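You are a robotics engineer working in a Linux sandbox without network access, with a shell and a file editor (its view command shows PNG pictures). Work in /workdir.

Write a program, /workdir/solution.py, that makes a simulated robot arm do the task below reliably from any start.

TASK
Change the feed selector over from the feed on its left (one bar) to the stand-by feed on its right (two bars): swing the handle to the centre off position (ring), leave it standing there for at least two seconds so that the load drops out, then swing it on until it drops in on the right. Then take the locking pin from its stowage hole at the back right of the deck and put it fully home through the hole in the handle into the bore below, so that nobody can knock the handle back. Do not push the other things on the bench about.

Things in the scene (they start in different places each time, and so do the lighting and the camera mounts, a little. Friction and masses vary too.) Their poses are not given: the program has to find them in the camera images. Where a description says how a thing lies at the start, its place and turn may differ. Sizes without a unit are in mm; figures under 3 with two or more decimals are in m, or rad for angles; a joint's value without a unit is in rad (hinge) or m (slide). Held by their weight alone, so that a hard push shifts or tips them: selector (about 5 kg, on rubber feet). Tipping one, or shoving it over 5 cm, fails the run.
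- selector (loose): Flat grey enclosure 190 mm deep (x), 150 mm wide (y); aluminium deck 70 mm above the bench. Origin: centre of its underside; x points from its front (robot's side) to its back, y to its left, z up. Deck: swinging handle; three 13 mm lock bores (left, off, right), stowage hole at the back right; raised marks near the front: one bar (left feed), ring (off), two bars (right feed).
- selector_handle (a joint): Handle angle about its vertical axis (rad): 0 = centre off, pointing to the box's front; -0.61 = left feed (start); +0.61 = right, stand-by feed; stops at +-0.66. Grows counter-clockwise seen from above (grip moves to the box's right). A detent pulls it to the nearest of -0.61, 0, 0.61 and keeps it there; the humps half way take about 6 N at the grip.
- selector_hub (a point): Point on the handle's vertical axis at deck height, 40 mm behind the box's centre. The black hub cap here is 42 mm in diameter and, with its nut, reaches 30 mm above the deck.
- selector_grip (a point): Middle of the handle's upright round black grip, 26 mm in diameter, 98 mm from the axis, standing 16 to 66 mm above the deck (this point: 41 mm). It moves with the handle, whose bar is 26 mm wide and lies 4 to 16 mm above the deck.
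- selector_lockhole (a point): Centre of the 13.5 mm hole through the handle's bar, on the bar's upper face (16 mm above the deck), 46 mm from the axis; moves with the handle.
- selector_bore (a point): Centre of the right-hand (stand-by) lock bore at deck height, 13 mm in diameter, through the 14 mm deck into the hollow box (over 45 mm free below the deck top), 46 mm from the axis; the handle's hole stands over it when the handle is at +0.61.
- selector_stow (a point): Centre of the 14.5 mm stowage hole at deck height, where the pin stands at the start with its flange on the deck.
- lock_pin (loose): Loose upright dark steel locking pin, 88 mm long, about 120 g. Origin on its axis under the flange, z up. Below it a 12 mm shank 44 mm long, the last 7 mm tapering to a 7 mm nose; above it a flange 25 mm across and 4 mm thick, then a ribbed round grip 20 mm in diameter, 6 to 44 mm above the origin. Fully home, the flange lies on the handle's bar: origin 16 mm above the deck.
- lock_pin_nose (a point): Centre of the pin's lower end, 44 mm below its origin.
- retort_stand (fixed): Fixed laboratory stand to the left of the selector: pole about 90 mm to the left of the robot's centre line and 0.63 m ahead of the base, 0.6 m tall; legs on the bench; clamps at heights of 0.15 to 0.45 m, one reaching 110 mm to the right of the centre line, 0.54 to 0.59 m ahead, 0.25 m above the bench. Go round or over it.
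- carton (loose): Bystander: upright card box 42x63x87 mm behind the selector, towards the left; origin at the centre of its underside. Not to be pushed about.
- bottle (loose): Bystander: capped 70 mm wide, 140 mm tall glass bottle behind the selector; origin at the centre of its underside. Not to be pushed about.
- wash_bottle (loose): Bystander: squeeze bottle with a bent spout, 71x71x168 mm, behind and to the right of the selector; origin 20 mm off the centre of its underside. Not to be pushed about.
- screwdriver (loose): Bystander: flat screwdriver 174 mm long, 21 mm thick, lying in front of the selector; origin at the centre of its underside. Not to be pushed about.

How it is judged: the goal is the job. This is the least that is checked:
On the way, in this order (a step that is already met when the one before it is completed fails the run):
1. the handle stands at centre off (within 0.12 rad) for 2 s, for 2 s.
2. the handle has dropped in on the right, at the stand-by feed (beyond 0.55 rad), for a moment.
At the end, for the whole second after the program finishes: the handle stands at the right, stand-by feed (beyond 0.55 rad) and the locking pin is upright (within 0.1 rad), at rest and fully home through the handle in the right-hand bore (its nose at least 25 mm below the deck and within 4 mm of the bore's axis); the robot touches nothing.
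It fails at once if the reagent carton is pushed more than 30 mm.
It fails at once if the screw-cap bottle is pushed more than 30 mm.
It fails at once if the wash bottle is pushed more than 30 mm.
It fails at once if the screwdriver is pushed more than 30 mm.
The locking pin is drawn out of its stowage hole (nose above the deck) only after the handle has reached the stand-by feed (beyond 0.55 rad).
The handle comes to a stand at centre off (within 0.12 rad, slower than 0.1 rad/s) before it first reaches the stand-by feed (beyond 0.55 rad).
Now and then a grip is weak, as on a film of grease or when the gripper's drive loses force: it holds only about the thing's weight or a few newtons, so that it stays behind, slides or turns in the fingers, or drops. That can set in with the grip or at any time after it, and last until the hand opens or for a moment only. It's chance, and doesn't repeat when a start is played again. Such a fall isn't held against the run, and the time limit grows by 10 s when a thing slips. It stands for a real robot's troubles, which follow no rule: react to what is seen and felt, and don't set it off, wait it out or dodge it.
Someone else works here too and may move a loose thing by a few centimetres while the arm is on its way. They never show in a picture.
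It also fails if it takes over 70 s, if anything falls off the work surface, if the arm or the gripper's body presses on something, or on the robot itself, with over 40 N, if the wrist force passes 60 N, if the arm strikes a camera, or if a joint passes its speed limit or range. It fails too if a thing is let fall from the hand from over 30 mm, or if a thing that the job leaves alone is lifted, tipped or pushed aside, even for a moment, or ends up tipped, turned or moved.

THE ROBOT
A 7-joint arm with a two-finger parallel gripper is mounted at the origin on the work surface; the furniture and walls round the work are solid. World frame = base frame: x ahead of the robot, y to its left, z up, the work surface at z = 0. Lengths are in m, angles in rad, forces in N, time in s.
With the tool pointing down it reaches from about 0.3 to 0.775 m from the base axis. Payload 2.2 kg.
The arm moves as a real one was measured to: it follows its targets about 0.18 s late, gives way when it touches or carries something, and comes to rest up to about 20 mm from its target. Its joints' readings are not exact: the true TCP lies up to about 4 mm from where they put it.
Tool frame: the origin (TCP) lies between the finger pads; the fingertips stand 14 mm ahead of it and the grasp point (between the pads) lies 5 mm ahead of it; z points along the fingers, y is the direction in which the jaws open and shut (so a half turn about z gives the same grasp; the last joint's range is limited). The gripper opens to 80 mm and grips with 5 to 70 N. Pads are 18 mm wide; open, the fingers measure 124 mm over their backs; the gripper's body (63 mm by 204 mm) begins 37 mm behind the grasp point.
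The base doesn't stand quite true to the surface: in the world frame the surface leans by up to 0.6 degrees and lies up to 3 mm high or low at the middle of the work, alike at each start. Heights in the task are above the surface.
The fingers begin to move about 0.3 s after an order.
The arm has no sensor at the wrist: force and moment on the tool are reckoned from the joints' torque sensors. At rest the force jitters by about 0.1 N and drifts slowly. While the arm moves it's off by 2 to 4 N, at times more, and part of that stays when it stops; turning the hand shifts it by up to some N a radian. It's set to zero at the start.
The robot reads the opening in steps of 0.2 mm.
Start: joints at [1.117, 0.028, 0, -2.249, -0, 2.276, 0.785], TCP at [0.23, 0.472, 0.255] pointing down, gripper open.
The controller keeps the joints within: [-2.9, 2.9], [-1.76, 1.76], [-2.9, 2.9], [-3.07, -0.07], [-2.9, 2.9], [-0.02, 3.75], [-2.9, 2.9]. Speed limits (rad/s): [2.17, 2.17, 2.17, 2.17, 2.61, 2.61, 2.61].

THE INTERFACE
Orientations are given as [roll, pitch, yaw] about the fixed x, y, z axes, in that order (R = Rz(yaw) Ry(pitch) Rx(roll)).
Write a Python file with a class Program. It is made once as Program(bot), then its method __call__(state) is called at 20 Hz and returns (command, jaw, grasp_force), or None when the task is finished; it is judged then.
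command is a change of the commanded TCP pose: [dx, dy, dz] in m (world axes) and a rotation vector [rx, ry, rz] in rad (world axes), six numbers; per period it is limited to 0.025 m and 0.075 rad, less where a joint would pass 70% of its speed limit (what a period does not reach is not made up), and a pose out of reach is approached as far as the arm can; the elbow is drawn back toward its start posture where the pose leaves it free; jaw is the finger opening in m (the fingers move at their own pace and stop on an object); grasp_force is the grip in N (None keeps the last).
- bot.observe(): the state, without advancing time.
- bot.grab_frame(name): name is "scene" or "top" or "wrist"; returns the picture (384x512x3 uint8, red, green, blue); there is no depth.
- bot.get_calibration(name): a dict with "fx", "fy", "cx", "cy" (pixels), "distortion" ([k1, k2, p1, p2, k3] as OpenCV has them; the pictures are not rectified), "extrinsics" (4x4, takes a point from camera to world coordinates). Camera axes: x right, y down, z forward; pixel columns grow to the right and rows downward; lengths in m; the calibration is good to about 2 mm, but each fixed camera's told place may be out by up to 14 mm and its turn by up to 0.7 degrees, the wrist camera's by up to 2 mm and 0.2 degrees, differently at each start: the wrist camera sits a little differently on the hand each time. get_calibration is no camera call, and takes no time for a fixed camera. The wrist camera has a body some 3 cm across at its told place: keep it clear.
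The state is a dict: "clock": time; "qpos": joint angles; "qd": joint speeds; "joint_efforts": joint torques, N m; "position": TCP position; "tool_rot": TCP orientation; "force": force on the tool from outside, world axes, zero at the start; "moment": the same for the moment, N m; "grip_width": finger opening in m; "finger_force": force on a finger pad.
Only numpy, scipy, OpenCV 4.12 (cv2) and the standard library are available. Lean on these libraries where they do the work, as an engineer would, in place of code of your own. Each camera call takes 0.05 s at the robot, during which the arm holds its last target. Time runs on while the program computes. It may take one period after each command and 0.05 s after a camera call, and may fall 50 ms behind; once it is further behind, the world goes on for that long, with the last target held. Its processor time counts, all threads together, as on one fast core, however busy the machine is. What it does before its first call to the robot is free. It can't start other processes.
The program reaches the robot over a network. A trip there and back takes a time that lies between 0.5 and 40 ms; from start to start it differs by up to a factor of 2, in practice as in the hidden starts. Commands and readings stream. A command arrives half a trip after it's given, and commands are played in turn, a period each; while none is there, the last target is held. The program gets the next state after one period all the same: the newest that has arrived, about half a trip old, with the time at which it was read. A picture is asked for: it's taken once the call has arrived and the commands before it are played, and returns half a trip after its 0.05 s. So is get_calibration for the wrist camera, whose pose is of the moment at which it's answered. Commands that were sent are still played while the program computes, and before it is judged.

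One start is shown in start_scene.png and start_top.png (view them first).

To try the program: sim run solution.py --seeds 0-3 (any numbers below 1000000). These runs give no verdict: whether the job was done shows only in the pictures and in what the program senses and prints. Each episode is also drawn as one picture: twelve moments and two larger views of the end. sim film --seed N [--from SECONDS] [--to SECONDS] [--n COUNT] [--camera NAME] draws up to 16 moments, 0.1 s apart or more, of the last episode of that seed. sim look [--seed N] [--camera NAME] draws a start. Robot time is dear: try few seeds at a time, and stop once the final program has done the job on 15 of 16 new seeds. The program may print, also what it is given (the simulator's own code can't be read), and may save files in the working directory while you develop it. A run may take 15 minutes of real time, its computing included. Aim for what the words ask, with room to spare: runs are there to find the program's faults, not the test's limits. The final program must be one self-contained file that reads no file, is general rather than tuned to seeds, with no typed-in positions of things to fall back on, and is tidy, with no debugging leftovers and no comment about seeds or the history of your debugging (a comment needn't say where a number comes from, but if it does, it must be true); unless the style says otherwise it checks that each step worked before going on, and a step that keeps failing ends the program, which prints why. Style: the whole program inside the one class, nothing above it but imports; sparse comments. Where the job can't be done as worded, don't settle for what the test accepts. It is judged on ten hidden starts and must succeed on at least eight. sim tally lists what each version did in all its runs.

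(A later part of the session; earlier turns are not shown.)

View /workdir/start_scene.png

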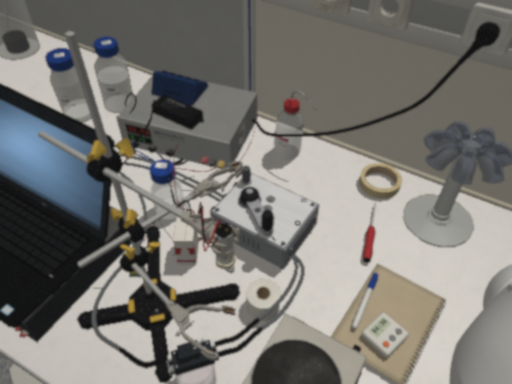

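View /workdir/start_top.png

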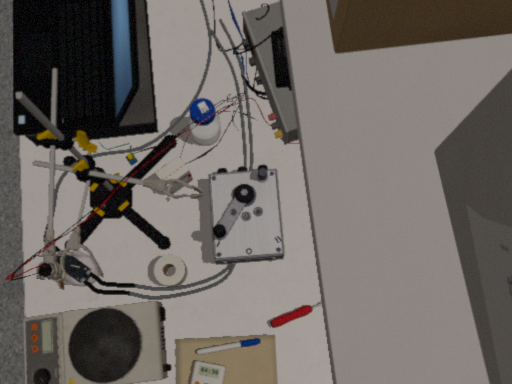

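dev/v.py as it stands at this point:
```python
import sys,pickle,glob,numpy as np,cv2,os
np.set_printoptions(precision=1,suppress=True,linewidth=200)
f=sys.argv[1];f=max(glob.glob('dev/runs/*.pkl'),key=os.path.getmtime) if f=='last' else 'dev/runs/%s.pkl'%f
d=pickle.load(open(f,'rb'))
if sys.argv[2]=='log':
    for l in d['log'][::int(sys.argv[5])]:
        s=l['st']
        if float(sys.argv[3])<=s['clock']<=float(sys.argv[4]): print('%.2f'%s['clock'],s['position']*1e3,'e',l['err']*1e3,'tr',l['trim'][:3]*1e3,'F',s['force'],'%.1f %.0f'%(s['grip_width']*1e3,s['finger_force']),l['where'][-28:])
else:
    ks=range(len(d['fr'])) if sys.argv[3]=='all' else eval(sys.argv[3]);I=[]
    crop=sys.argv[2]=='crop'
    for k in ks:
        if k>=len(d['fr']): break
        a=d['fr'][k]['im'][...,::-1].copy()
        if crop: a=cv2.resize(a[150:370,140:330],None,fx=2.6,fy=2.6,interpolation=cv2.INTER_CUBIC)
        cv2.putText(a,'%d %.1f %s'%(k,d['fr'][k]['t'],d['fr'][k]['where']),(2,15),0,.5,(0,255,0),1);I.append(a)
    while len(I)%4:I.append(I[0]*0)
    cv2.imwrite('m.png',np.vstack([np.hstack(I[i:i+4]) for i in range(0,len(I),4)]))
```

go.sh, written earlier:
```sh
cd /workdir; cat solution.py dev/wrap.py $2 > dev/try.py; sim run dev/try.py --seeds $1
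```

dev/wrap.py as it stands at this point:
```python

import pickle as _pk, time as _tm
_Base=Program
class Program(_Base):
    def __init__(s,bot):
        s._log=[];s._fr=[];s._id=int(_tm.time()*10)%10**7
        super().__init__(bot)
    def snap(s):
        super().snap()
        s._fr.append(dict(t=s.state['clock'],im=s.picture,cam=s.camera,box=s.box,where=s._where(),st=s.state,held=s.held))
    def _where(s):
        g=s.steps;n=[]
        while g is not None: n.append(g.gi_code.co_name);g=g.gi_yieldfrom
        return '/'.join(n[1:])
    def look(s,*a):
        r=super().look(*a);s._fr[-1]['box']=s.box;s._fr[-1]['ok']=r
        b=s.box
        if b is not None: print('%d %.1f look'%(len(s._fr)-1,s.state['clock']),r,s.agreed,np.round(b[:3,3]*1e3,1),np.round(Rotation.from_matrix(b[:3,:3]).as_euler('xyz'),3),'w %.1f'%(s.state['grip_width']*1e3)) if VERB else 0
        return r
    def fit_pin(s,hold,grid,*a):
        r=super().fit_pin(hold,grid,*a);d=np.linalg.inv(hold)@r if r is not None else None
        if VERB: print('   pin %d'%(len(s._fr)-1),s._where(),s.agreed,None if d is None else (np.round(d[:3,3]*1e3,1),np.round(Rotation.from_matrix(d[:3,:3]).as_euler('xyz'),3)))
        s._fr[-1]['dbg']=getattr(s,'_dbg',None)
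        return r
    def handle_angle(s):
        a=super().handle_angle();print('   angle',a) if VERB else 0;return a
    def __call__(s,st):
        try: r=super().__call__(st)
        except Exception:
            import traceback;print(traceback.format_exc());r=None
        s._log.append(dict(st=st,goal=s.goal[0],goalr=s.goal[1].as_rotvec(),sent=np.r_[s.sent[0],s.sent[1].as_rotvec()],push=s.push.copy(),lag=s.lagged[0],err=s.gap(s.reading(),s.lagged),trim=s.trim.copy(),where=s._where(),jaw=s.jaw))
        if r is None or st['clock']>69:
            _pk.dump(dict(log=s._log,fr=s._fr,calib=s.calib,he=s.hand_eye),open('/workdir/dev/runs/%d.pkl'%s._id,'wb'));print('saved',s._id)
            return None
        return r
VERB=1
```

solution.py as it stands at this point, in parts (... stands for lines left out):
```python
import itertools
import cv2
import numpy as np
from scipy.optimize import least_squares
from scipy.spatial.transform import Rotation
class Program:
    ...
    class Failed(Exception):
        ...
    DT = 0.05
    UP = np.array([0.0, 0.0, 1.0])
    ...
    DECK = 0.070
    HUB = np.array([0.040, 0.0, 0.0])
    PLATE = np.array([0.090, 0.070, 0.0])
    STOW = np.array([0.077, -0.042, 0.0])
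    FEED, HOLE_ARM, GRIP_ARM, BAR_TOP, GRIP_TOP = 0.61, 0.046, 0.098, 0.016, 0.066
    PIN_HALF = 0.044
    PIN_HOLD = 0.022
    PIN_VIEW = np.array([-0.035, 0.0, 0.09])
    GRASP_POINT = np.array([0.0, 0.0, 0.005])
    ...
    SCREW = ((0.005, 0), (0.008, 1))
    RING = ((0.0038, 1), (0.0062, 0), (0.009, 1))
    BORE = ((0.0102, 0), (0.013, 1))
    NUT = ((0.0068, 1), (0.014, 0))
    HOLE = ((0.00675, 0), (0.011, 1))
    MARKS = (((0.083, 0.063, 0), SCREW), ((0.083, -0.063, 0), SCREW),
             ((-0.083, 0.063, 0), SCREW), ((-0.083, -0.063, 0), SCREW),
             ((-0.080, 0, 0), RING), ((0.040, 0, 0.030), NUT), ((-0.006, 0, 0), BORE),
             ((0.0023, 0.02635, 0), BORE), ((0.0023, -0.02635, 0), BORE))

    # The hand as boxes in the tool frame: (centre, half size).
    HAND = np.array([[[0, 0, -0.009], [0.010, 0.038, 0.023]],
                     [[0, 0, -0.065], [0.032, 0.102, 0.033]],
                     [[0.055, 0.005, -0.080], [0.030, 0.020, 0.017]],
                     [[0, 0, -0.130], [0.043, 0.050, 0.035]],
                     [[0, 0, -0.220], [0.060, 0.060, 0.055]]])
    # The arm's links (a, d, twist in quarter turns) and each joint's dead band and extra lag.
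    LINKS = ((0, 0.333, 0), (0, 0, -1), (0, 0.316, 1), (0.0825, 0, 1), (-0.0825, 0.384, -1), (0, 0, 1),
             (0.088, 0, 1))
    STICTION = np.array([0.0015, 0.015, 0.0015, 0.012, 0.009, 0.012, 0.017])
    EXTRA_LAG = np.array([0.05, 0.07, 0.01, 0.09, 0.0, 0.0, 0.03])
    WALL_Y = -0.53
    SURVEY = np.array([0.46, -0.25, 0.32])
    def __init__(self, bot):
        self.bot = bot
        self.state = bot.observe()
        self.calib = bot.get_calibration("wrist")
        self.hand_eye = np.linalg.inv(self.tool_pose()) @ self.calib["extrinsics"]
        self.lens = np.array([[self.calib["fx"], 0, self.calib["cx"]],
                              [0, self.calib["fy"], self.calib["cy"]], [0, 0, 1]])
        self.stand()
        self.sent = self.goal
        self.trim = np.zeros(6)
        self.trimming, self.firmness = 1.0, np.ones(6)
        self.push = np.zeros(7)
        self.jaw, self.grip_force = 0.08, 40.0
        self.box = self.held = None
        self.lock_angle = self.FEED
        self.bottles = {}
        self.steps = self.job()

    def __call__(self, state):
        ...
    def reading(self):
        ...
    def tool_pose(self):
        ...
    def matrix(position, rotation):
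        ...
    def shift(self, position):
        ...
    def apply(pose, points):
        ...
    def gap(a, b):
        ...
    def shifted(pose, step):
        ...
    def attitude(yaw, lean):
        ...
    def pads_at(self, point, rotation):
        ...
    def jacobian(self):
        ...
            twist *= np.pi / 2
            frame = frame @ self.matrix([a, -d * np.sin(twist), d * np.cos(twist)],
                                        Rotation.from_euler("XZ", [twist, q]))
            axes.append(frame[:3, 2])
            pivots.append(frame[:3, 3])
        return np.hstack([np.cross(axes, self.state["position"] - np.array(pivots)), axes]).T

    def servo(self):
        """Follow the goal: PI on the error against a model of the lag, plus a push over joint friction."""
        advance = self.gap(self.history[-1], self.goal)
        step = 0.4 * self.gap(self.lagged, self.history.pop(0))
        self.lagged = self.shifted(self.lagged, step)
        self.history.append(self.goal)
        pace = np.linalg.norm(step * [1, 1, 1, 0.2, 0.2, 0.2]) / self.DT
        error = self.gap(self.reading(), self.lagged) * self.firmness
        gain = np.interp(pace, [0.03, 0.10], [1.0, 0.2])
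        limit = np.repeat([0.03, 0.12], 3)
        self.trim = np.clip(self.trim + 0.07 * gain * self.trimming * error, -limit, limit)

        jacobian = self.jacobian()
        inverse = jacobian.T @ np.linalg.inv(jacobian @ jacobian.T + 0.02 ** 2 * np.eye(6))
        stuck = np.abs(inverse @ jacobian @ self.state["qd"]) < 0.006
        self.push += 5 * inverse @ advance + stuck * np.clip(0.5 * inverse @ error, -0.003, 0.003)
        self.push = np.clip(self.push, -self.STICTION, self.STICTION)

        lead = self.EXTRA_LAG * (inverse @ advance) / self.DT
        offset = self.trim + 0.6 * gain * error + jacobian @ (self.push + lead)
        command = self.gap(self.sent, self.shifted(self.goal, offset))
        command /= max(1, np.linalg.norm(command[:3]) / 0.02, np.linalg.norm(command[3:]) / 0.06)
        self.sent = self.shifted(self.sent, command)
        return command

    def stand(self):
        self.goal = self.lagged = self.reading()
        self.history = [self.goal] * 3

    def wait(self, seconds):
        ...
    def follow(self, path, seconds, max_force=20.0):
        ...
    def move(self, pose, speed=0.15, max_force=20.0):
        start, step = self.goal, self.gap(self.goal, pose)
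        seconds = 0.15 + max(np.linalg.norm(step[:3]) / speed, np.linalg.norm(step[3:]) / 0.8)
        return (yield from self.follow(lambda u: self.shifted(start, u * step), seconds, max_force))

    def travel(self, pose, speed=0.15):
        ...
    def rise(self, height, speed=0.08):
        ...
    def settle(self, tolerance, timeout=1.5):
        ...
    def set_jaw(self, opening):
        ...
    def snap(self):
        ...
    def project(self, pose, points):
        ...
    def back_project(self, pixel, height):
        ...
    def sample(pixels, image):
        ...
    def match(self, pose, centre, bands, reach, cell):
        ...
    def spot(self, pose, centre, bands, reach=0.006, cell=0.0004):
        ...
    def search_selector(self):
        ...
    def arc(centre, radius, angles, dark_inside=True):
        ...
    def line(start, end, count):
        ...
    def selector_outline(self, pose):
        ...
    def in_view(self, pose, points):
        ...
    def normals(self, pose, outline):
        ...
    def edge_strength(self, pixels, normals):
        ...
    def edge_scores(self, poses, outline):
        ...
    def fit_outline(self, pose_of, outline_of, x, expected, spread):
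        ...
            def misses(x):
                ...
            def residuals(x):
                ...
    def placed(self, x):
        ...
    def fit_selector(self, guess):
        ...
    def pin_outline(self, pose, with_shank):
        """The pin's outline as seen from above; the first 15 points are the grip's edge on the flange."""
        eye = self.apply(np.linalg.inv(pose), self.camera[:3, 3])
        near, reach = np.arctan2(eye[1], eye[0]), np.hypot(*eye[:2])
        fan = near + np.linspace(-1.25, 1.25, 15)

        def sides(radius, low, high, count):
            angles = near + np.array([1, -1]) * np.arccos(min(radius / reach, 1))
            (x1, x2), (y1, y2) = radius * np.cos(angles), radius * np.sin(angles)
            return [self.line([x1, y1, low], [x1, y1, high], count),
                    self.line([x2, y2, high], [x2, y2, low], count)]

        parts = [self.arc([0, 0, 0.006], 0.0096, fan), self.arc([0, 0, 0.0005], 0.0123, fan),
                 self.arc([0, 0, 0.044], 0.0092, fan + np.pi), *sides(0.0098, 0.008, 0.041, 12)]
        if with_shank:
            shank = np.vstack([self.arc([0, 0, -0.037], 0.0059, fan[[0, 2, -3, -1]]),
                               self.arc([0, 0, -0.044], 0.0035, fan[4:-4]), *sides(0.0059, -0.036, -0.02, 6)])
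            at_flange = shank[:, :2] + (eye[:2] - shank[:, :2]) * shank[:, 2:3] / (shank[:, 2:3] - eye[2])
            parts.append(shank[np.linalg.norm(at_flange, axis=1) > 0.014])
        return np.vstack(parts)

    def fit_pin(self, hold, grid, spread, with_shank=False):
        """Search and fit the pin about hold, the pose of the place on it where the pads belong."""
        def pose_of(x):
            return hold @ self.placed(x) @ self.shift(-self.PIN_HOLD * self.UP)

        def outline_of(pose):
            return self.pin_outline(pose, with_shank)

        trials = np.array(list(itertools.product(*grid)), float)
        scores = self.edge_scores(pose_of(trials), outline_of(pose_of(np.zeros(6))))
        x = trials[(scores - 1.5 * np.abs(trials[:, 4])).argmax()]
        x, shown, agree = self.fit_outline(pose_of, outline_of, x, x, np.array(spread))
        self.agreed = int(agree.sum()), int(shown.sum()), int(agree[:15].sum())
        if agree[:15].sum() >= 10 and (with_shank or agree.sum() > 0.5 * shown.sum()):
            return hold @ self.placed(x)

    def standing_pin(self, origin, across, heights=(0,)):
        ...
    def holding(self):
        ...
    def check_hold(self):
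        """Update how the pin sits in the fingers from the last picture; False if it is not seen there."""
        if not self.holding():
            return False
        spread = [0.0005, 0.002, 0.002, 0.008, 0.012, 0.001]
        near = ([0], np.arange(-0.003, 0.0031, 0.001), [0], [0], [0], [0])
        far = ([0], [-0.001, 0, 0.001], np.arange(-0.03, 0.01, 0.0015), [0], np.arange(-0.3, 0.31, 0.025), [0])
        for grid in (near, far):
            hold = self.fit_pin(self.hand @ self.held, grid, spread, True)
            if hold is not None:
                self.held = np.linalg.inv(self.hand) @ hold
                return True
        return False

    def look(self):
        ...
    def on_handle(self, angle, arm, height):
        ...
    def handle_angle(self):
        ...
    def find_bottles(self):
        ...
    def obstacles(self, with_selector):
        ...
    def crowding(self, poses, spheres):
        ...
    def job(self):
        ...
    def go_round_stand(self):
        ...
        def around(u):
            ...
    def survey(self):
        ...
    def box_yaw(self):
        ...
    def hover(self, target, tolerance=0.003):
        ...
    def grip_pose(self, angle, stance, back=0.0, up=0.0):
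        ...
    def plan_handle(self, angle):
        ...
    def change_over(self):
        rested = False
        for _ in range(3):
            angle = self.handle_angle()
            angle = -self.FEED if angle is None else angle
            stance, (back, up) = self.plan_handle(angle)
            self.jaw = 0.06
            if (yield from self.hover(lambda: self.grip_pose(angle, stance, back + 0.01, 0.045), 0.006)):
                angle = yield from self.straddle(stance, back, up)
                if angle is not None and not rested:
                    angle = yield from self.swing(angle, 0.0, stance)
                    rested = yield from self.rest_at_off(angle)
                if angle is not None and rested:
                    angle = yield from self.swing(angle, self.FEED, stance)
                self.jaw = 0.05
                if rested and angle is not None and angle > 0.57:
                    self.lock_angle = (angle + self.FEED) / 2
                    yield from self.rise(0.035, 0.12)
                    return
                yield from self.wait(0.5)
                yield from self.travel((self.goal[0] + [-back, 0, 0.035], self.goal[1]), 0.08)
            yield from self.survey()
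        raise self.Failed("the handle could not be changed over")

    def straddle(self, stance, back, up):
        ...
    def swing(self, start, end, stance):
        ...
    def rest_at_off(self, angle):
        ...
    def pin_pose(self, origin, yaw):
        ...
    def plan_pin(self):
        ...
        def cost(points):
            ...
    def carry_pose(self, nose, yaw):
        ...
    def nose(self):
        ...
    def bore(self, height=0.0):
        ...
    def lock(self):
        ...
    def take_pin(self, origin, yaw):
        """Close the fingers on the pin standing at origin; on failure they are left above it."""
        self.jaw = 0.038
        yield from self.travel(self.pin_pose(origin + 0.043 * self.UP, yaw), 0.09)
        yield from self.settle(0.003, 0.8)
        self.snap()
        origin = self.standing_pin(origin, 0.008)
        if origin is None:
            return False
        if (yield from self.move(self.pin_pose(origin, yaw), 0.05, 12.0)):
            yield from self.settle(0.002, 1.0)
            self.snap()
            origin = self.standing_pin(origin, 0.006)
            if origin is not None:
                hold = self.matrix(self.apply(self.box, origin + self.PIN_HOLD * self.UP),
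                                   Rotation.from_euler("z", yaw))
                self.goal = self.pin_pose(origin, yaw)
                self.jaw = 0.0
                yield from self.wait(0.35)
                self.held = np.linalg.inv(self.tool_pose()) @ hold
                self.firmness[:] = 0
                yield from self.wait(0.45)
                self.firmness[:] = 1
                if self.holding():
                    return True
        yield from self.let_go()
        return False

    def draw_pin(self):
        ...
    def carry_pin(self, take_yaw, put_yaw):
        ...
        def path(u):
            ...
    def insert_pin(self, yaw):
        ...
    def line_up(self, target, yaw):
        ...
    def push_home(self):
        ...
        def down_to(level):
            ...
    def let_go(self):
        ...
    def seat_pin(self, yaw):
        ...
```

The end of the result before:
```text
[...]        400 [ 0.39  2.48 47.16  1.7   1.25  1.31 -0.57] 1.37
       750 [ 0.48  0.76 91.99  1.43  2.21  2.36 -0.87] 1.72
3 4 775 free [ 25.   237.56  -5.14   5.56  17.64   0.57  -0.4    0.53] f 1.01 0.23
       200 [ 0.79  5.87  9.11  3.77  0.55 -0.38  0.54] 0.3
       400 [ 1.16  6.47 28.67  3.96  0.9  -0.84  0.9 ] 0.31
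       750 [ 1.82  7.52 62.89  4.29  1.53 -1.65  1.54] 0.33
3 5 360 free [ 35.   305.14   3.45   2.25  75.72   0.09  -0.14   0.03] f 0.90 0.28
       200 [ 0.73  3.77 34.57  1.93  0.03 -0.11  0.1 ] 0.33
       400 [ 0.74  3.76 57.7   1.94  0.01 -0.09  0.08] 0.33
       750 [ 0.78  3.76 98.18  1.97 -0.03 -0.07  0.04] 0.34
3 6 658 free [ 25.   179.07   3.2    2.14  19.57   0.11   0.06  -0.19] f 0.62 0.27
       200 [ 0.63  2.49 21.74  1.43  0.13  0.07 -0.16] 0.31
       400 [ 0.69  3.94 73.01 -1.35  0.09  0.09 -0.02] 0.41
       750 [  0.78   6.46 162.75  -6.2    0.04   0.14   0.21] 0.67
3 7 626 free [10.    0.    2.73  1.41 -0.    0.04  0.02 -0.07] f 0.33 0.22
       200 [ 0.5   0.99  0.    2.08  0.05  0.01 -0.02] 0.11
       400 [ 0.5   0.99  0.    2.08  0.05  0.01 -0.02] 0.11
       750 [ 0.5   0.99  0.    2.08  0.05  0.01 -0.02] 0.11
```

```bash
cd /workdir; python3 - <<'E'
s=open('solution.py').read()
def rep(a,b):
    global s
    assert a in s,a
    s=s.replace(a,b)
def between(a,b,n):
    global s
    i=s.index(a);j=s.index(b,i) if b else len(s);s=s[:i]+n+s[j:]
between("    # The arm's links","    WALL_Y",'''    # The arm's links (a, d, twist in quarter turns), and how it yields at its joints and at the tool.
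    LINKS = ((0, 0.333, 0), (0, 0, -1), (0, 0.316, 1), (0.0825, 0, 1), (-0.0825, 0.384, -1), (0, 0, 1),
             (0.088, 0, 1))
    JOINT_STIFFNESS = np.diag([40, 30, 50, 25, 35, 25, 10])
    JOINT_DAMPING = np.array([5.0, 5.2, 3.0, 5.2, 2.5, 2.1, 1.3])
    JOINT_FRICTION = np.array([0.15, 0.68, 0.15, 0.70, 0.50, 0.48, 0.24])
    TOOL_STIFFNESS = np.diag([170, 170, 170, 2, 2, 2])
    TOOL_DAMPING, TOOL_MASS = 13.0, 2.4
''')
between("    def servo(self):","        command = self.gap",'''    def servo(self):
        """Follow the goal: lead it by what drag, inertia and friction take, and trim out the rest."""
        step = 0.5 * self.gap(self.history[-1], self.goal)
        speed, before = step / self.DT, self.speed
        self.speed = speed
        self.history.append(self.shifted(self.history[-1], step))
        due = self.history.pop(0)
        pace = np.linalg.norm(self.gap(due, self.history[0]) * [1, 1, 1, 0.2, 0.2, 0.2]) / self.DT
        error = self.gap(self.reading(), due) * self.firmness
        gain = np.interp(pace, [0.03, 0.10], [1.0, 0.25])
        limit = np.repeat([0.03, 0.12], 3)
        self.trim = np.clip(self.trim + 0.07 * gain * self.trimming * error, -limit, limit)

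        jacobian = self.jacobian()
        inverse = jacobian.T @ np.linalg.inv(jacobian @ jacobian.T + 0.02 ** 2 * np.eye(6))
        stuck = np.abs(inverse @ jacobian @ self.state["qd"]) < 0.006
        self.slip += 350 * inverse @ step + stuck * np.clip(35 * inverse @ error, -0.2, 0.2)
        self.slip = np.clip(self.slip, -1, 1)
        drag = self.TOOL_DAMPING * speed + self.TOOL_MASS * (speed - before) / self.DT
        torque = (jacobian[:3].T @ drag[:3] + self.JOINT_DAMPING * (inverse @ speed)
                  + self.JOINT_FRICTION * self.slip)
        lead = np.linalg.solve(self.JOINT_STIFFNESS + jacobian.T @ self.TOOL_STIFFNESS @ jacobian, torque)

        offset = self.trim + 0.5 * gain * error + jacobian @ lead
''')
rep("self.shifted(self.goal, offset))","self.shifted(self.history[-1], offset))")
rep('''        self.goal = self.lagged = self.reading()
        self.history = [self.goal] * 3''','''        self.goal = self.reading()
        self.history, self.speed = [self.goal] * 3, np.zeros(6)''')
rep("self.push = np.zeros(7)","self.slip = np.zeros(7)")
rep("seconds = 0.15 + max(","seconds = 0.3 + max(")
rep("self.arc([0, 0, 0.006], 0.0096, fan), self.arc([0, 0, 0.0005], 0.0123, fan)","self.arc([0, 0, 0.006], 0.0091, fan), self.arc([0, 0, 0.0005], 0.0124, fan)")
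rep("np.linspace(-1.25, 1.25, 15)","np.linspace(-1.15, 1.15, 15)")
rep("0.0092, fan + np.pi), *sides(0.0098","0.0091, fan + np.pi), *sides(0.0101")
rep("agree[:15].sum() >= 10 and (with_shank or agree.sum() > 0.5 * shown.sum())","agree[:15].sum() >= 10 if with_shank else agree.sum() >= max(20, 0.55 * shown.sum())")
rep("        if agree[:15].sum() >= 10 if with_shank else agree.sum() >= max(20, 0.55 * shown.sum()):","        enough = agree[:15].sum() >= 10 if with_shank else agree.sum() >= max(20, 0.55 * shown.sum())\n        if enough:")
rep("                self.goal = self.pin_pose(origin, yaw)\n","")
rep('''                self.jaw = 0.0
                yield from self.wait(0.35)
                self.held = np.linalg.inv(self.tool_pose()) @ hold
                self.firmness[:] = 0
                yield from self.wait(0.45)''','''                self.held = np.linalg.inv(self.hand) @ hold
                self.jaw, self.firmness[:] = 0.0, 0
                yield from self.wait(0.75)
                self.stand()''')
open('solution.py','w').write(s)
w=open('dev/wrap.py').read()
w=w.replace("push=s.push.copy(),","").replace("lag=s.lagged[0],err=s.gap(s.reading(),s.lagged)","err=s.gap(s.reading(),due)").replace("        try: r=super","        due=s.history[0]\n        try: r=super")
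open('dev/wrap.py','w').write(w)
E
bash dev/go.sh 3; python3 dev/v.py last log 5 50 5
```

```text
seed 3: ran (41.44 s, 0.99 s of it while the program computed)
  peaks (forces smoothed over 0.04 s; joint_speed as a share of its limit): {'wrist_N': 9.35, 'joint_speed': 0.45}
  printed:
    0 5.8 look True (188, 222) [ 520.7 -340.    67.2] [ 0.005 -0.002 -0.037] w 79.9
       angle -0.6055883554863206
    plan (np.float64(0.05), (0.0, 0.1), (np.float64(0.02), np.float64(0.04)))
    1 8.0 look True (133, 163) [ 520.1 -341.2   67. ] [-0.001  0.004 -0.035] w 59.9
       angle -0.6083866862074018
    2 9.9 look True (88, 131) [ 520.9 -339.6   67. ] [ 0.    -0.001 -0.036] w 59.9
       angle -0.6239813662233816
    3 13.5 look True (73, 109) [ 522.4 -340.3   66.6] [ 0.001  0.003 -0.035] w 42.0
       angle -0.004630292668906242
    4 16.0 look True (81, 109) [ 522.4 -340.3   66.6] [ 0.003  0.003 -0.034] w 42.0
       angle -0.006887935202478293
    5 19.7 look True (75, 117) [ 523.3 -340.3   66.2] [ 0.003  0.002 -0.04 ] w 42.0
       angle 0.6202416199184906
    6 22.2 look True (164, 196) [ 521.6 -338.    67.2] [ 0.007 -0.003 -0.035] w 49.9
    plan 0.6873428511444124 0.3954966713099201 0.20010552201852516 [1.6 1.4] {'wash': array([ 0.63476133, -0.48995213,  0.133     ]), 'glass': array([ 0.75091914, -0.2018176 ,  0.13      ])}
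    7 26.5 look True (166, 222) [ 520.6 -341.9   67.5] [-0.01   0.006 -0.042] w 40.0
       pin 7  (60, 69, 15) (array([-0. ,  0.5, -0.5]), array([-0.021, -0.008,  0.   ]))
       pin 8  (54, 69, 15) (array([ 0.6,  1.9, -0.2]), array([-0.005, -0.   ,  0.   ]))
       pin 9  (52, 55, 15) (array([ 0.3,  1.5, -0.2]), array([-0.003,  0.002,  0.   ]))
       pin 10  (18, 44, 10) (array([-0.1,  1.8, -0.3]), array([-0.002,  0.004,  0.   ]))
    slid 0.0002593186497890504
       pin 11  (31, 47, 12) (array([-0.2,  0.1, -0.6]), array([ 0.003,  0.01 , -0.   ]))
    slid 0.0008752899807062814
    12 34.5 look True (159, 194) [ 519.8 -341.8   65.8] [-0.008  0.008 -0.039] w 19.1
       pin 12  (38, 46, 11) (array([-0.1, -0. , -0.3]), array([-0.   ,  0.002,  0.   ]))
    miss 0.0010141671304983884 0.011315487007538538
       pin 13  (23, 47, 12) (array([-0.1,  0.1, -0.2]), array([ 0.001,  0.002, -0.   ]))
    pushed [ 0.0040379  -0.02582242 -0.02899301]
    14 39.9 look True (167, 201) [ 520.1 -342.2   66.8] [-0.009  0.005 -0.04 ] w 34.0
       pin 14  (52, 69, 15) (array([ 0.2, -0.3, -2.1]), array([-0.014,  0.004, -0.   ]))
    seat [ 0.00257974 -0.02711033  0.01392451] (52, 69, 15)
    saved 2155181
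seed 3 drawn, picture: /workdir/pics/film_9_3.png
1 run
5.02 [ 409.5 -215.5  319.8] e [ -1.4  -1.8   0.2   8.8 -19.5  -2. ] tr [ 3.3 -2.4  3.7] F [-1.8 -2.5 -2.7] 79.9 0 survey/travel/move/follow
5.27 [ 443.  -235.4  318.4] e [ -3.3  -1.9   1.6  -3.8 -12.4   5.5] tr [ 3.1 -2.6  3.8] F [-1.2 -0.7 -3.2] 79.9 0 survey/travel/move/follow
5.52 [ 461.5 -248.8  317.4] e [-4.   0.4  2.6 -0.3 -7.9  7.2] tr [ 2.3 -2.6  4.3] F [ 0.2 -2.5 -2.2] 79.9 0 survey/settle
5.77 [ 463.6 -251.8  318.4] e [-3.7  1.8  1.6  1.7 -1.6  7.6] tr [ 0.9 -2.2  5.1] F [ 0.9 -2.  -1.7] 79.9 0 survey/settle
6.43 [ 463.6 -251.8  319. ] e [-3.7  1.5 -0.3  2.6  1.7  7.2] tr [-0.3 -1.6  5.3] F [ 1.4 -2.1 -1.3] 79.9 0 ver/hover/travel/move/follow
6.68 [ 459.9 -252.9  306.8] e [-0.9 -1.  -6.2  5.9 12.1  5.7] tr [-0.6 -1.6  4.9] F [ 0.1 -1.8  2.3] 72.4 0 ver/hover/travel/move/follow
6.93 [ 456.4 -257.6  270.9] e [ 0.8 -3.3 -5.1  7.9  9.9  2.9] tr [-0.6 -1.8  4.4] F [-1.3 -2.1 -0.2] 60.2 0 ver/hover/travel/move/follow
7.18 [ 454.  -268.1  228.6] e [ 1.  -1.1 -4.1  8.4  1.5  2.9] tr [-0.5 -2.   4. ] F [ 0.1 -2.8  0. ] 59.9 0 ver/hover/travel/move/follow
7.43 [ 452.5 -278.1  190. ] e [ 0.5  1.5 -2.5  8.8 -0.9  4.7] tr [-0.4 -1.9  3.7] F [-0.9 -3.1 -1.5] 59.9 0 ver/hover/travel/move/follow
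7.68 [ 451.8 -283.3  164.9] e [ 0.1  2.3  0.7  5.9 -3.   4.8] tr [-0.4 -1.5  3.7] F [ 1.  -2.5 -0.5] 59.9 0 change_over/hover/settle
7.93 [ 452.4 -282.   160.8] e [-0.7  0.3  1.6  1.4 -3.2  1.9] tr [-0.5 -1.1  4.3] F [ 0.8 -3.1 -0.8] 59.9 0 change_over/hover/settle
8.37 [ 452.1 -282.2  160.5] e [ 0.4  0.5  1.5 -1.8 -2.1  3.7] tr [-0.6 -0.9  4.9] F [ 0.6 -3.2 -1.4] 59.9 0 /straddle/travel/move/follow
8.62 [ 457.2 -280.9  161.6] e [ 1.7 -1.6 -3.2 -0.9  3.  -1.8] tr [-0.1 -1.2  4.5] F [-0.5 -2.2 -2.9] 59.9 0 ge_over/straddle/move/follow
8.87 [ 460.8 -281.9  157. ] e [ 1.3 -0.9 -1.3 -3.  -0.7 -3.3] tr [ 0.3 -1.7  3.6] F [-0.5 -1.3 -2.1] 59.9 0 ge_over/straddle/move/follow
9.12 [ 465.2 -282.4  148.2] e [ 1.6 -0.5 -1.8 -0.   1.  -7.1] tr [ 0.7 -1.8  3.2] F [-0.4 -1.2 -1.1] 59.9 0 ge_over/straddle/move/follow
9.37 [ 472.6 -283.   134.1] e [  1.   -0.2  -1.3   2.2  -0.8 -13.9] tr [ 1.  -1.9  2.8] F [-1.9 -1.9 -1.5] 59.9 0 ge_over/straddle/move/follow
9.62 [ 479.  -283.9  120.5] e [  0.4   0.5   0.7   2.9  -1.4 -17.5] tr [ 1.2 -1.9  2.8] F [-0.8 -2.2 -0.5] 59.9 0 ge_over/straddle/move/follow
9.87 [ 481.5 -284.   115.9] e [ -0.2   0.5   1.3   1.2   0.2 -13.4] tr [ 1.2 -1.7  3.3] F [-1.  -2.1 -0.4] 59.9 0 /straddle/travel/move/follow
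10.29 [ 482.2 -283.2  116. ] e [-0.4  0.3  1.1 -0.8  1.8 -3.6] tr [ 1.  -1.6  3.6] F [-0.8 -2.7 -0.5] 59.9 0 /straddle/travel/move/follow
10.54 [ 483.3 -281.4  115.9] e [-0.4  0.4  1.1 -3.7  3.3 16.5] tr [ 0.9 -1.5  4. ] F [-1.6 -2.5 -1. ] 47.4 0 ange_over/swing/set_jaw/wait
10.79 [ 484.  -280.2  116. ] e [-1.  -0.6  1.  -4.5  3.9 16.4] tr [ 0.6 -1.5  4.4] F [-2.1 -3.5 -2.3] 30.4 1 ange_over/swing/set_jaw/wait
11.04 [ 484.6 -280.2  117.5] e [-1.6 -0.6 -0.5 -0.   4.   7.3] tr [ 0.4 -1.6  4.5] F [-1.3 -2.8 -2.3] 30.0 0 change_over/swing/follow
11.29 [ 483.5 -281.6  118.5] e [-1.9 -1.  -1.5 -0.8  2.3  4.9] tr [ 0.3 -1.7  4.4] F [-0.6 -1.6 -2.7] 30.0 0 change_over/swing/follow
11.54 [ 478.8 -287.3  118.1] e [-1.4 -1.4 -1.1 -3.   1.8  4.5] tr [ 0.2 -1.7  4.3] F [ 1.2  0.6 -3.2] 30.0 1 change_over/swing/follow
11.79 [ 476.1 -291.2  118. ] e [-3.8 -7.  -1.  -6.3  3.3  4.3] tr [ 0.  -2.   4.3] F [-0.8  4.9 -0.4] 30.0 3 change_over/swing/follow
12.04 [ 471.2 -298.3  117.9] e [ -3.6 -11.5  -0.9 -10.3   1.3   2.1] tr [-0.2 -2.5  4.2] F [ 0.6  6.9 -0.8] 30.2 4 change_over/swing/follow
12.29 [ 464.  -311.5  117.9] e [  0.4  -9.9  -0.9 -14.1  -4.2   4.2] tr [-0.3 -3.2  4.2] F [-0.9  2.4 -1.8] 30.0 1 change_over/swing/follow
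12.54 [ 461.2 -336.9  118.6] e [ 1.8  5.8 -1.6 -4.3  5.4 13.4] tr [-0.1 -3.2  4.1] F [-0.9 -1.5 -2.6] 30.0 0 change_over/swing/follow
12.79 [ 462.5 -336.8  116.5] e [ 0.1  0.3  0.4 -6.9  3.8  9.6] tr [-0.1 -2.9  4.1] F [-1.6 -2.3 -1.9] 30.0 0 change_over/swing/settle
13.04 [ 462.5 -336.8  116.6] e [ 0.  -0.4  0.4 -4.9  2.2  5.1] tr [-0.  -3.   4.2] F [-1.3 -1.9 -2.6] 30.0 0 ange_over/swing/set_jaw/wait
13.29 [ 462.8 -337.   116.9] e [-0.2 -0.2  0.1 -3.5  2.1  3.2] tr [-0.1 -3.1  4.3] F [-1.4 -1.8 -2.9] 37.7 0 ange_over/swing/set_jaw/wait
13.54 [ 462.7 -337.1  116.9] e [-0.2 -0.1  0.1 -0.7 -0.  -2.4] tr [-0.2 -3.2  4.3] F [-1.1 -1.5 -3. ] 42.0 0 change_over/rest_at_off/wait
13.99 [ 462.7 -337.1  116.9] e [-0.2 -0.1  0.1 -0.7 -0.  -2.4] tr [-0.2 -3.2  4.4] F [-1.1 -1.5 -2.8] 42.0 0 change_over/rest_at_off/wait
14.24 [ 462.7 -337.1  116.9] e [-0.2 -0.1  0.1 -0.7 -0.  -2.4] tr [-0.3 -3.3  4.4] F [-1.1 -1.5 -2.9] 42.0 0 change_over/rest_at_off/wait
14.49 [ 462.7 -337.2  116.9] e [-0.2 -0.1  0.1 -1.   0.2  1.2] tr [-0.4 -3.3  4.4] F [-1.1 -1.5 -3. ] 42.0 0 change_over/rest_at_off/wait
14.74 [ 462.7 -337.2  116.9] e [-0.1 -0.   0.1  0.1 -0.6  0.3] tr [-0.4 -3.3  4.5] F [-1.5 -1.2 -3.1] 42.0 0 change_over/rest_at_off/wait
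14.99 [ 462.4 -337.6  116.9] e [ 0.2  0.4  0.1  1.  -1.4 -0.7] tr [-0.4 -3.3  4.5] F [-1.5 -1.3 -3.2] 42.0 0 change_over/rest_at_off/wait
15.24 [ 462.1 -338.   116.9] e [ 0.5  0.8  0.1  1.  -1.4  0.1] tr [-0.3 -3.1  4.5] F [-1.4 -1.4 -2.8] 42.0 0 change_over/rest_at_off/wait
15.49 [ 462.2 -337.9  116.9] e [ 0.4  0.6  0.1  0.1 -0.8  0.2] tr [-0.1 -2.8  4.6] F [-1.2 -1.6 -3.2] 42.0 0 change_over/rest_at_off/wait
15.74 [ 462.4 -337.6  116.8] e [ 0.2  0.4  0.1 -0.5 -0.4 -0.1] tr [-0.  -2.6  4.6] F [-0.8 -1.7 -3. ] 42.0 0 change_over/rest_at_off/wait
15.99 [ 462.4 -337.5  116.8] e [ 0.1  0.3  0.1 -0.8 -0.2  1.8] tr [ 0.  -2.5  4.6] F [-0.8 -2.  -2.7] 42.0 0 change_over/rest_at_off/wait
16.42 [ 462.6 -337.3  116.8] e [-0.1  0.   0.1 -0.9 -0.1  1.6] tr [ 0.  -2.5  4.7] F [-1.  -2.2 -2.6] 42.0 0 ange_over/swing/set_jaw/wait
16.67 [ 462.5 -337.4  116.8] e [ 0.   0.1  0.1  0.2 -1.  -0.8] tr [ 0.  -2.5  4.7] F [-1.2 -2.  -2.8] 34.3 0 ange_over/swing/set_jaw/wait
16.92 [ 462.6 -337.4  116.8] e [-0.   0.1  0.1 -0.  -0.5 -0.9] tr [ 0.  -2.5  4.8] F [-1.4 -1.9 -2.8] 30.0 0 change_over/swing/follow
17.17 [ 463.5 -337.7  117.5] e [ 0.5 -0.7 -0.7  1.   1.8 -0.3] tr [ 0.  -2.5  4.8] F [-1.  -1.4 -2.7] 30.0 0 change_over/swing/follow
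17.42 [ 463.7 -341.7  118.5] e [ 0.4 -2.1 -1.7  1.3  1.3  0.1] tr [ 0.  -2.6  4.7] F [-1.4  1.3 -1.4] 30.0 1 change_over/swing/follow
17.67 [ 463.2 -347.3  118.3] e [ 1.6 -6.  -1.6 -6.5 -4.6  4.2] tr [ 0.1 -2.8  4.6] F [-2.1  4.3 -0.1] 30.0 2 change_over/swing/follow
17.92 [ 463.1 -355.2  118.3] e [  4.   -9.9  -1.6 -12.5 -10.7   2.1] tr [ 0.3 -3.3  4.5] F [-3.9  7.5  1.4] 30.0 3 change_over/swing/follow
18.17 [ 465.4 -368.7  118. ] e [  5.4  -8.1  -1.4 -11.7 -10.1   2.8] tr [ 0.6 -3.8  4.4] F [-1.7  1.5 -0.8] 30.0 1 change_over/swing/follow
18.42 [ 477.3 -391.4  118.5] e [-2.1  4.8 -1.9  5.3  9.5  8.1] tr [ 0.6 -3.9  4.3] F [ 2.3 -4.8 -1.1] 30.0 0 change_over/swing/follow
18.67 [ 478.9 -393.6  115.5] e [-0.1  0.7  1.1 -1.   2.1  6.6] tr [ 0.5 -3.7  4.3] F [ 1.6 -3.7 -1.4] 30.0 0 change_over/swing/follow
18.92 [ 480.2 -394.6  117.2] e [-0.3 -0.1 -0.6  0.5  3.4  3.1] tr [ 0.6 -3.7  4.3] F [ 1.7 -3.  -2.1] 30.0 0 change_over/swing/settle
19.17 [ 480.3 -394.9  117.4] e [-0.4  0.  -0.9  2.1  2.1  0.1] tr [ 0.4 -3.7  4. ] F [ 1.6 -3.2 -2.5] 30.0 0 ange_over/swing/set_jaw/wait
19.42 [ 480.2 -394.7  117.2] e [-0.2 -0.1 -0.7  1.5  1.3  0.1] tr [ 0.3 -3.7  3.8] F [ 1.5 -3.4 -1.9] 37.7 0 ange_over/swing/set_jaw/wait
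19.67 [ 480.1 -394.7  117. ] e [-0.2 -0.1 -0.5  1.2  1.   0.1] tr [ 0.2 -3.8  3.6] F [ 1.6 -3.5 -1.9] 42.0 0 over/rise/travel/move/follow
20.10 [ 481.  -395.4  118.3] e [-1.1  0.6  1.7  2.7  2.9  0.1] tr [ 0.1 -3.8  3.6] F [ 1.2 -3.6 -3.4] 42.0 0 over/rise/travel/move/follow
20.35 [ 481.9 -396.1  137.1] e [-2.   1.2  1.3  2.3  3.3 -0.4] tr [-0.2 -3.5  4. ] F [-1.6 -2.7 -3.4] 49.5 0 over/rise/travel/move/follow
20.60 [ 480.8 -395.   155.2] e [-0.8  0.4 -4.2  0.2 -1.1 -3.3] tr [-0.6 -3.3  3.2] F [ 0.6 -2.8 -3.6] 49.9 0 survey/travel/move/follow
20.85 [ 480.2 -390.1  158. ] e [ 1.8  5.4  3.2  3.9 -8.6 -3.6] tr [-0.5 -3.   3. ] F [-0.3 -4.6 -4.1] 49.9 0 survey/travel/move/follow
21.10 [ 486.6 -366.3  181.2] e [ 0.   5.4  2.8  7.8 -7.6 -4.3] tr [-0.4 -2.5  3.4] F [-0.6 -4.1 -3.2] 49.9 0 survey/travel/move/follow
21.35 [ 492.5 -331.8  215.6] e [ 0.4  2.7 -1.2  8.3 -6.9 -3.1] tr [-0.4 -2.1  3.4] F [ 0.8 -4.5 -1.9] 49.9 0 survey/travel/move/follow
21.60 [ 497.5 -297.5  247.2] e [ 1.9  1.6 -1.1  5.5 -4.5  3. ] tr [-0.3 -2.   3.3] F [-0.9 -4.4 -2.2] 49.9 0 survey/travel/move/follow
21.85 [ 502.7 -268.5  273.5] e [ 2.3  0.3 -0.8 -1.4 -0.6  3. ] tr [-0.1 -1.9  3.2] F [ 0.7 -2.4 -0.4] 49.9 0 survey/travel/move/follow
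22.10 [ 505.5 -252.4  289. ] e [ 2.7  0.1 -1.2  0.1  0.1  2.2] tr [ 0.3 -1.9  3. ] F [-0.5 -2.9 -2.3] 49.9 0 survey/settle
22.54 [ 506.8 -249.6  291.1] e [ 1.8 -0.5 -1.1  1.3  2.1 -2.6] tr [ 1.1 -1.9  2.6] F [-0.8 -3.9 -1.8] 49.9 0 lock/travel/move/follow
22.79 [ 507.6 -250.   290.4] e [ 1.4 -2.  -1.2  5.3  2.9  4.6] tr [ 1.7 -2.3  2.2] F [-0.5 -2.4 -1.2] 49.7 0 lock/travel/move/follow
23.04 [ 510.4 -258.5  285.6] e [-0.1 -0.3  0.9  4.9 -5.8  3.5] tr [ 1.7 -2.4  2.2] F [ 1.8 -2.3 -0.1] 40.2 0 lock/travel/move/follow
23.29 [ 513.3 -268.9  281.5] e [-0.8 -0.6  0.6  5.  -5.5  3.5] tr [ 1.7 -2.4  2.3] F [ 1.4 -0.1 -1.4] 40.0 0 lock/travel/move/follow
23.54 [ 515.7 -283.7  276.6] e [-0.4  0.3  0.   4.5 -5.2  6.7] tr [ 1.6 -2.5  2.3] F [ 0.2 -0.7 -2.5] 40.0 0 lock/travel/move/follow
23.79 [ 518.4 -301.2  270.2] e [ 0.   2.   0.1  2.5 -5.1 11.4] tr [ 1.6 -2.3  2.3] F [-1.2 -0.2 -0.6] 40.0 0 lock/travel/move/follow
24.04 [ 522.7 -317.9  263.3] e [-0.8  1.8  0.3 -5.9  0.4 14.7] tr [ 1.6 -2.2  2.3] F [ 0.5 -0.5 -0.2] 40.0 0 lock/travel/move/follow
24.29 [ 527.7 -333.1  256.3] e [-2.4  0.1  0.4 -6.8  2.9  6.9] tr [ 1.4 -2.1  2.4] F [-1.6  1.4 -0.6] 40.0 0 lock/travel/move/follow
24.54 [ 530.9 -348.9  249.4] e [-2.4  0.1  1.  -8.   1.9  5.9] tr [ 1.2 -2.1  2.4] F [-0.2  0.  -1.1] 40.0 0 lock/travel/move/follow
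24.79 [ 533.4 -362.6  243.3] e [-2.2 -0.1  1.5 -8.7  0.2  3.3] tr [ 1.  -2.1  2.5] F [-1.   0.2 -2.7] 40.0 0 lock/travel/move/follow
25.04 [ 535.3 -372.8  238.7] e [-1.9 -0.7  1.8 -8.  -2.  -1.1] tr [ 0.8 -2.1  2.7] F [-1.   2.8 -1.7] 40.0 0 lock/travel/move/follow
25.29 [ 536.5 -378.8  235.8] e [-1.8 -1.4  2.  -7.1 -4.1 -7. ] tr [ 0.5 -2.3  3. ] F [-1.   2.5 -1.5] 40.0 0 lock/travel/move/follow
25.54 [ 536.6 -380.4  235. ] e [-0.6 -1.8  0.4 -5.7 -4.4 -9.7] tr [ 0.  -2.9  3.6] F [-1.3  1.7 -1.1] 40.0 0 ock/hover/travel/move/follow
25.79 [ 542.6 -382.1  219.6] e [ 3.2 -0.1 -3.9 -5.9  0.1 -6.5] tr [ 0.2 -3.   3.3] F [-2.1  0.1 -0. ] 40.0 0 ock/hover/travel/move/follow
26.04 [ 558.1 -381.7  189.5] e [ 0.1 -0.5  1.5 -8.8  1.1 -4.3] tr [ 0.4 -3.1  3.2] F [-1.8 -0.6 -2. ] 40.0 0 lock/hover/settle
26.29 [ 563.5 -382.9  180.1] e [-2.   0.7  4.2 -5.5  1.3 -4.1] tr [-0.1 -3.   4.6] F [-1.4  0.9 -2.4] 40.0 0 lock/hover/settle
26.73 [ 564.5 -384.1  183.4] e [-2.8  1.9  0.6  1.6  3.6 -3.6] tr [-1.  -2.4  5.5] F [-1.1  0.7 -3.5] 40.0 0 /take_pin/travel/move/follow
26.98 [ 564.8 -383.5  183.1] e [-0.7  1.  -2.4  2.1  2.6 -3.3] tr [-1.7 -1.9  5.2] F [-0.7  0.  -2.5] 40.0 0 /take_pin/travel/move/follow
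27.23 [ 570.1 -382.1  170.6] e [ 3.9 -1.6 -3.4 -1.5 -4.2 -2.2] tr [-1.2 -2.1  4.6] F [-1.4 -1.  -1.2] 38.1 0 /take_pin/travel/move/follow
27.48 [ 584.5 -384.5  150.9] e [ 2.  -0.8 -0.6 -0.7 -3.6 -2.3] tr [-0.8 -2.3  4.4] F [-2.9 -0.6 -2.8] 37.9 0 /take_pin/travel/move/follow
27.73 [ 594.4 -386.4  137.1] e [ 0.6  0.1  1.6  0.7 -3.4 -2.5] tr [-0.5 -2.3  4.6] F [-1.6 -1.9 -3. ] 37.9 0 lock/take_pin/settle
28.09 [ 596.4 -387.1  136.1] e [-0.1  0.6  0.9  2.9 -2.1 -2.8] tr [-0.5 -2.2  5.1] F [-2.7 -2.5 -2.9] 37.9 0 lock/take_pin/move/follow
28.34 [ 596.3 -387.   135.4] e [ 0.1  0.6 -1.9  2.5 -2.8 -1.1] tr [-0.5 -2.   5. ] F [-2.1 -2.5 -2.3] 37.9 0 lock/take_pin/move/follow
28.59 [ 596.3 -386.9  125.1] e [ 0.2  0.8 -2.   1.8 -2.7  0.3] tr [-0.4 -1.8  4.2] F [-0.6 -1.4 -1.8] 37.9 0 lock/take_pin/move/follow
28.84 [ 595.5 -385.6  108.5] e [ 1.1 -0.1  1.5  0.3 -2.8  0.4] tr [-0.3 -1.7  4.3] F [-0.2  0.1 -1.9] 37.9 0 lock/take_pin/move/follow
29.09 [ 595.8 -384.8   98.5] e [ 0.9 -0.5  0.3  0.1 -0.9  0.6] tr [ 0.1 -1.8  4.6] F [-0.3 -0.7 -1.3] 37.9 0 lock/take_pin/move/follow
29.34 [ 596.  -384.9   94.5] e [ 0.8 -0.2 -0.5  1.4  0.7  1. ] tr [ 0.3 -1.9  4.5] F [-1.3 -0.1 -1.3] 37.9 0 lock/take_pin/wait
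29.71 [ 596.  -384.9   94.4] e [ 0.8 -0.3 -0.6  1.3  0.7  1.5] tr [ 0.3 -1.9  4.5] F [-0.8 -0.1 -1. ] 37.9 0 lock/take_pin/wait
29.96 [ 595.9 -384.9   94.4] e [ 0.8 -0.2 -0.6  1.4  0.6  2.1] tr [ 0.3 -1.9  4.5] F [-0.9  0.1 -0.9] 25.7 0 lock/take_pin/wait
30.21 [ 596.4 -384.7   94.5] e [ 0.3 -0.4 -0.7  2.   1.8  2.3] tr [ 0.3 -1.9  4.5] F [-1.   0.1  0.1] 19.1 40 lock/draw_pin/move/follow
30.46 [ 596.5 -384.8   94.6] e [-0.1  0.1  1.5  0.4  0.1  0.4] tr [ 0.3 -1.9  4.7] F [-1.  -0.2 -1.9] 19.1 40 lock/draw_pin/move/follow
30.71 [ 596.8 -385.1  102.5] e [-0.3  0.4  3.1  0.8 -0.4  0.6] tr [ 0.2 -1.8  5.7] F [-0.9  0.1 -3.9] 19.1 40 lock/draw_pin/move/follow
30.96 [ 596.5 -384.8  116.5] e [-0.1  0.1 -1.6 -1.4 -1.8  2.2] tr [ 0.1 -1.7  5.7] F [-0.9  0.1 -2.3] 19.1 40 lock/draw_pin/wait
31.32 [ 596.  -384.4  117.7] e [ 0.4 -0.3 -1.2 -1.8 -2.2  2.1] tr [ 0.2 -1.8  5.2] F [ 0.6 -0.9 -2.7] 19.1 40 lock/draw_pin/move/follow
31.57 [ 596.6 -384.7  120.5] e [-0.2  0.   2.6  0.   0.4  2. ] tr [ 0.3 -1.9  5.5] F [-0.9 -0.  -3.3] 19.1 40 lock/draw_pin/move/follow
31.82 [ 596.4 -384.7  135.3] e [ 0.  -0.   2.   0.1 -0.7  2. ] tr [ 0.2 -1.8  6.1] F [-1.3 -1.3 -3.4] 19.1 40 lock/draw_pin/move/follow
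32.08 [ 595.8 -384.5  153.5] e [ 0.6 -0.2 -0.7  0.6 -1.5  2.1] tr [ 0.3 -1.9  6.2] F [-0.   0.5 -4.7] 19.1 40 lock/draw_pin/move/follow
32.33 [ 595.5 -384.3  163.2] e [ 1.  -0.4 -0.3  0.7 -1.2  2.5] tr [ 0.6 -2.   6. ] F [-1.2 -0.2 -5.4] 19.1 40 lock/draw_pin/wait
32.69 [ 596.3 -384.6  165.3] e [ 0.  -0.2 -0.9  0.5  1.5  2.1] tr [ 0.8 -2.1  5.8] F [-2.  -0.7 -5. ] 19.1 40 lock/carry_pin/follow
32.94 [ 591.1 -386.   163.4] e [-2.1 -0.3  1.3 -2.9 -1.8 -3.8] tr [ 0.4 -2.2  5.8] F [ 0.4 -0.3 -3.1] 19.1 40 lock/carry_pin/follow
33.19 [ 574.3 -388.7  163.3] e [-2.   1.3  1.9 -0.6 -1.6 -3.3] tr [ 0.1 -2.1  6.1] F [ 0.8 -0.2 -3.6] 19.1 40 lock/carry_pin/follow
33.44 [ 553.1 -383.6  165.6] e [-1.6  0.8 -0.2 -0.9 -0.5 -2.1] tr [-0.1 -2.   6.1] F [ 0.4 -2.3 -3.7] 19.1 40 lock/carry_pin/follow
33.69 [ 533.8 -374.4  166.4] e [-0.5 -0.4 -1.   0.6  1.3  0.1] tr [-0.3 -2.   6. ] F [-0.9 -0.2 -4.8] 19.1 40 lock/carry_pin/follow
33.94 [ 523.2 -368.1  166.8] e [ 0.8 -1.2 -1.4  2.1  2.7  3.2] tr [-0.1 -2.2  5.6] F [ 0.4 -0.5 -4.4] 19.1 40 ck/insert_pin/line_up/settle
34.19 [ 522.6 -367.7  166.8] e [ 0.6 -1.1 -1.4  2.   2.7  2.9] tr [ 0.1 -2.6  5.2] F [ 0.5 -0.6 -4.3] 19.1 40 ck/insert_pin/line_up/settle
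34.44 [ 522.5 -367.9  166.7] e [ 0.7 -0.9 -1.3  2.   2.6  3.2] tr [ 0.3 -3.   4.7] F [ 0.4 -0.3 -4.1] 19.1 40 ck/insert_pin/line_up/settle
34.88 [ 522.4 -368.1  162.6] e [ 0.8 -0.7  2.8 -0.9 -1.7  3.5] tr [ 0.6 -3.3  5.1] F [ 0.   0.2 -3.6] 19.1 40 rt_pin/push_home/move/follow
35.13 [ 522.8 -368.4  162.5] e [ 0.4 -0.4  0.4 -0.6 -1.5  3.3] tr [ 0.8 -3.4  5.6] F [-0.   0.  -3.6] 19.1 40 rt_pin/push_home/move/follow
35.38 [ 522.6 -368.6  157.9] e [ 0.5 -0.1 -0.8 -1.2 -2.2  1.6] tr [ 1.  -3.5  5.4] F [-0.8 -0.2 -2.3] 19.1 40 rt_pin/push_home/move/follow
35.63 [ 523.1 -368.9  149. ] e [ 0.1  0.1  1.4 -1.3 -1.8  1.6] tr [ 1.1 -3.5  5.6] F [ 0.1 -1.2 -2.3] 19.1 40 rt_pin/push_home/move/follow
35.88 [ 523.2 -369.   143.6] e [-0.   0.3  1.1 -1.6 -1.7  1.6] tr [ 1.1 -3.4  6.1] F [ 0.7 -0.9 -1.4] 19.1 40 rt_pin/push_home/move/follow
36.13 [ 523.  -368.8  141.7] e [ 0.1  0.   0.5 -1.4 -0.6  1.4] tr [ 1.1 -3.4  6.3] F [ 0.4 -1.2 -1.7] 19.1 40 rt_pin/push_home/move/follow
36.38 [ 522.5 -368.5  139. ] e [ 0.6 -0.3 -0.5 -1.7 -1.1  0.9] tr [ 1.1 -3.4  6.2] F [-0.1 -0.2 -1.4] 19.1 40 rt_pin/push_home/move/follow
36.63 [ 522.6 -368.3  130.3] e [ 0.6 -0.4  0.1 -1.  -0.3  0.6] tr [ 1.1 -3.4  6.1] F [ 0.2 -0.9 -1.4] 19.1 40 rt_pin/push_home/move/follow
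36.88 [ 522.5 -368.4  120. ] e [ 0.6 -0.4  0.6 -0.8 -0.2  0.8] tr [ 1.1 -3.4  6.3] F [-0.1 -1.2 -1.9] 19.1 40 rt_pin/push_home/move/follow
37.13 [ 522.6 -368.2  111.6] e [ 0.6 -0.5  0.4 -0.6  0.4  0.8] tr [ 1.1 -3.4  6.5] F [ 1.  -0.5 -1.4] 19.1 40 rt_pin/push_home/move/follow
37.38 [ 523.2 -368.4  110.2] e [ 0.  -0.3 -2.7  1.   3.   0.6] tr [ 1.1 -3.4  6.4] F [ 0.2 -0.2  0.6] 19.1 40 ck/insert_pin/push_home/wait
37.75 [ 523.2 -368.4  110.2] e [ 0. -0. -0.  0.  0. -0.] tr [ 1.1 -3.4  6.4] F [ 0.2 -0.2  1.2] 19.1 40 lock/let_go/set_jaw/wait
38.00 [ 523.3 -368.5  110.2] e [-0.1  0.1 -0.1  0.3  0.5 -0. ] tr [ 1.  -3.4  6.4] F [-0.3  0.1  0.2] 19.1 40 lock/let_go/set_jaw/wait
38.25 [ 523.6 -368.2  110.3] e [-0.5 -0.2 -0.1  0.4  1.4 -0.5] tr [ 0.9 -3.4  6.4] F [ 0.3 -0.7 -0.2] 32.9 0 lock/let_go/set_jaw/wait
38.50 [ 523.6 -368.3  110.3] e [-0.4 -0.1 -0.1  0.4  1.4 -0.3] tr [ 0.8 -3.5  6.3] F [ 0.3 -1.  -0.2] 34.0 0 t_go/rise/travel/move/follow
38.75 [ 524.1 -368.8  114.4] e [-0.9  0.4  2.2  2.   3.9 -0.1] tr [ 0.6 -3.4  6.7] F [ 1.  -0.8 -3.4] 34.0 0 t_go/rise/travel/move/follow
39.00 [ 524.2 -368.5  136.8] e [-1.   0.1 -2.7  0.3  3.7 -0.7] tr [ 0.4 -3.4  6.7] F [-0.2 -0.2 -2.6] 34.0 0 t_go/rise/travel/move/follow
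39.25 [ 523.5 -367.7  157.2] e [-0.4 -0.7 -3.5 -1.2  3.5 -1.3] tr [ 0.3 -3.5  6. ] F [ 0.  -0.3 -1.7] 34.0 0 t_go/rise/travel/move/follow
39.50 [ 522.8 -367.3  167.3] e [ 0.4 -1.2 -2.4 -0.9  1.9 -3.3] tr [ 0.3 -3.8  5.2] F [ 0.5  0.9 -2.2] 34.0 0 pin/hover/travel/move/follow
39.75 [ 522.4 -367.8  167.8] e [-0.  -0.2 -0.6 -3.7  2.9 -5.8] tr [ 0.4 -4.   4.7] F [ 0.4  0.6 -1.2] 34.0 0 lock/seat_pin/hover/settle
```

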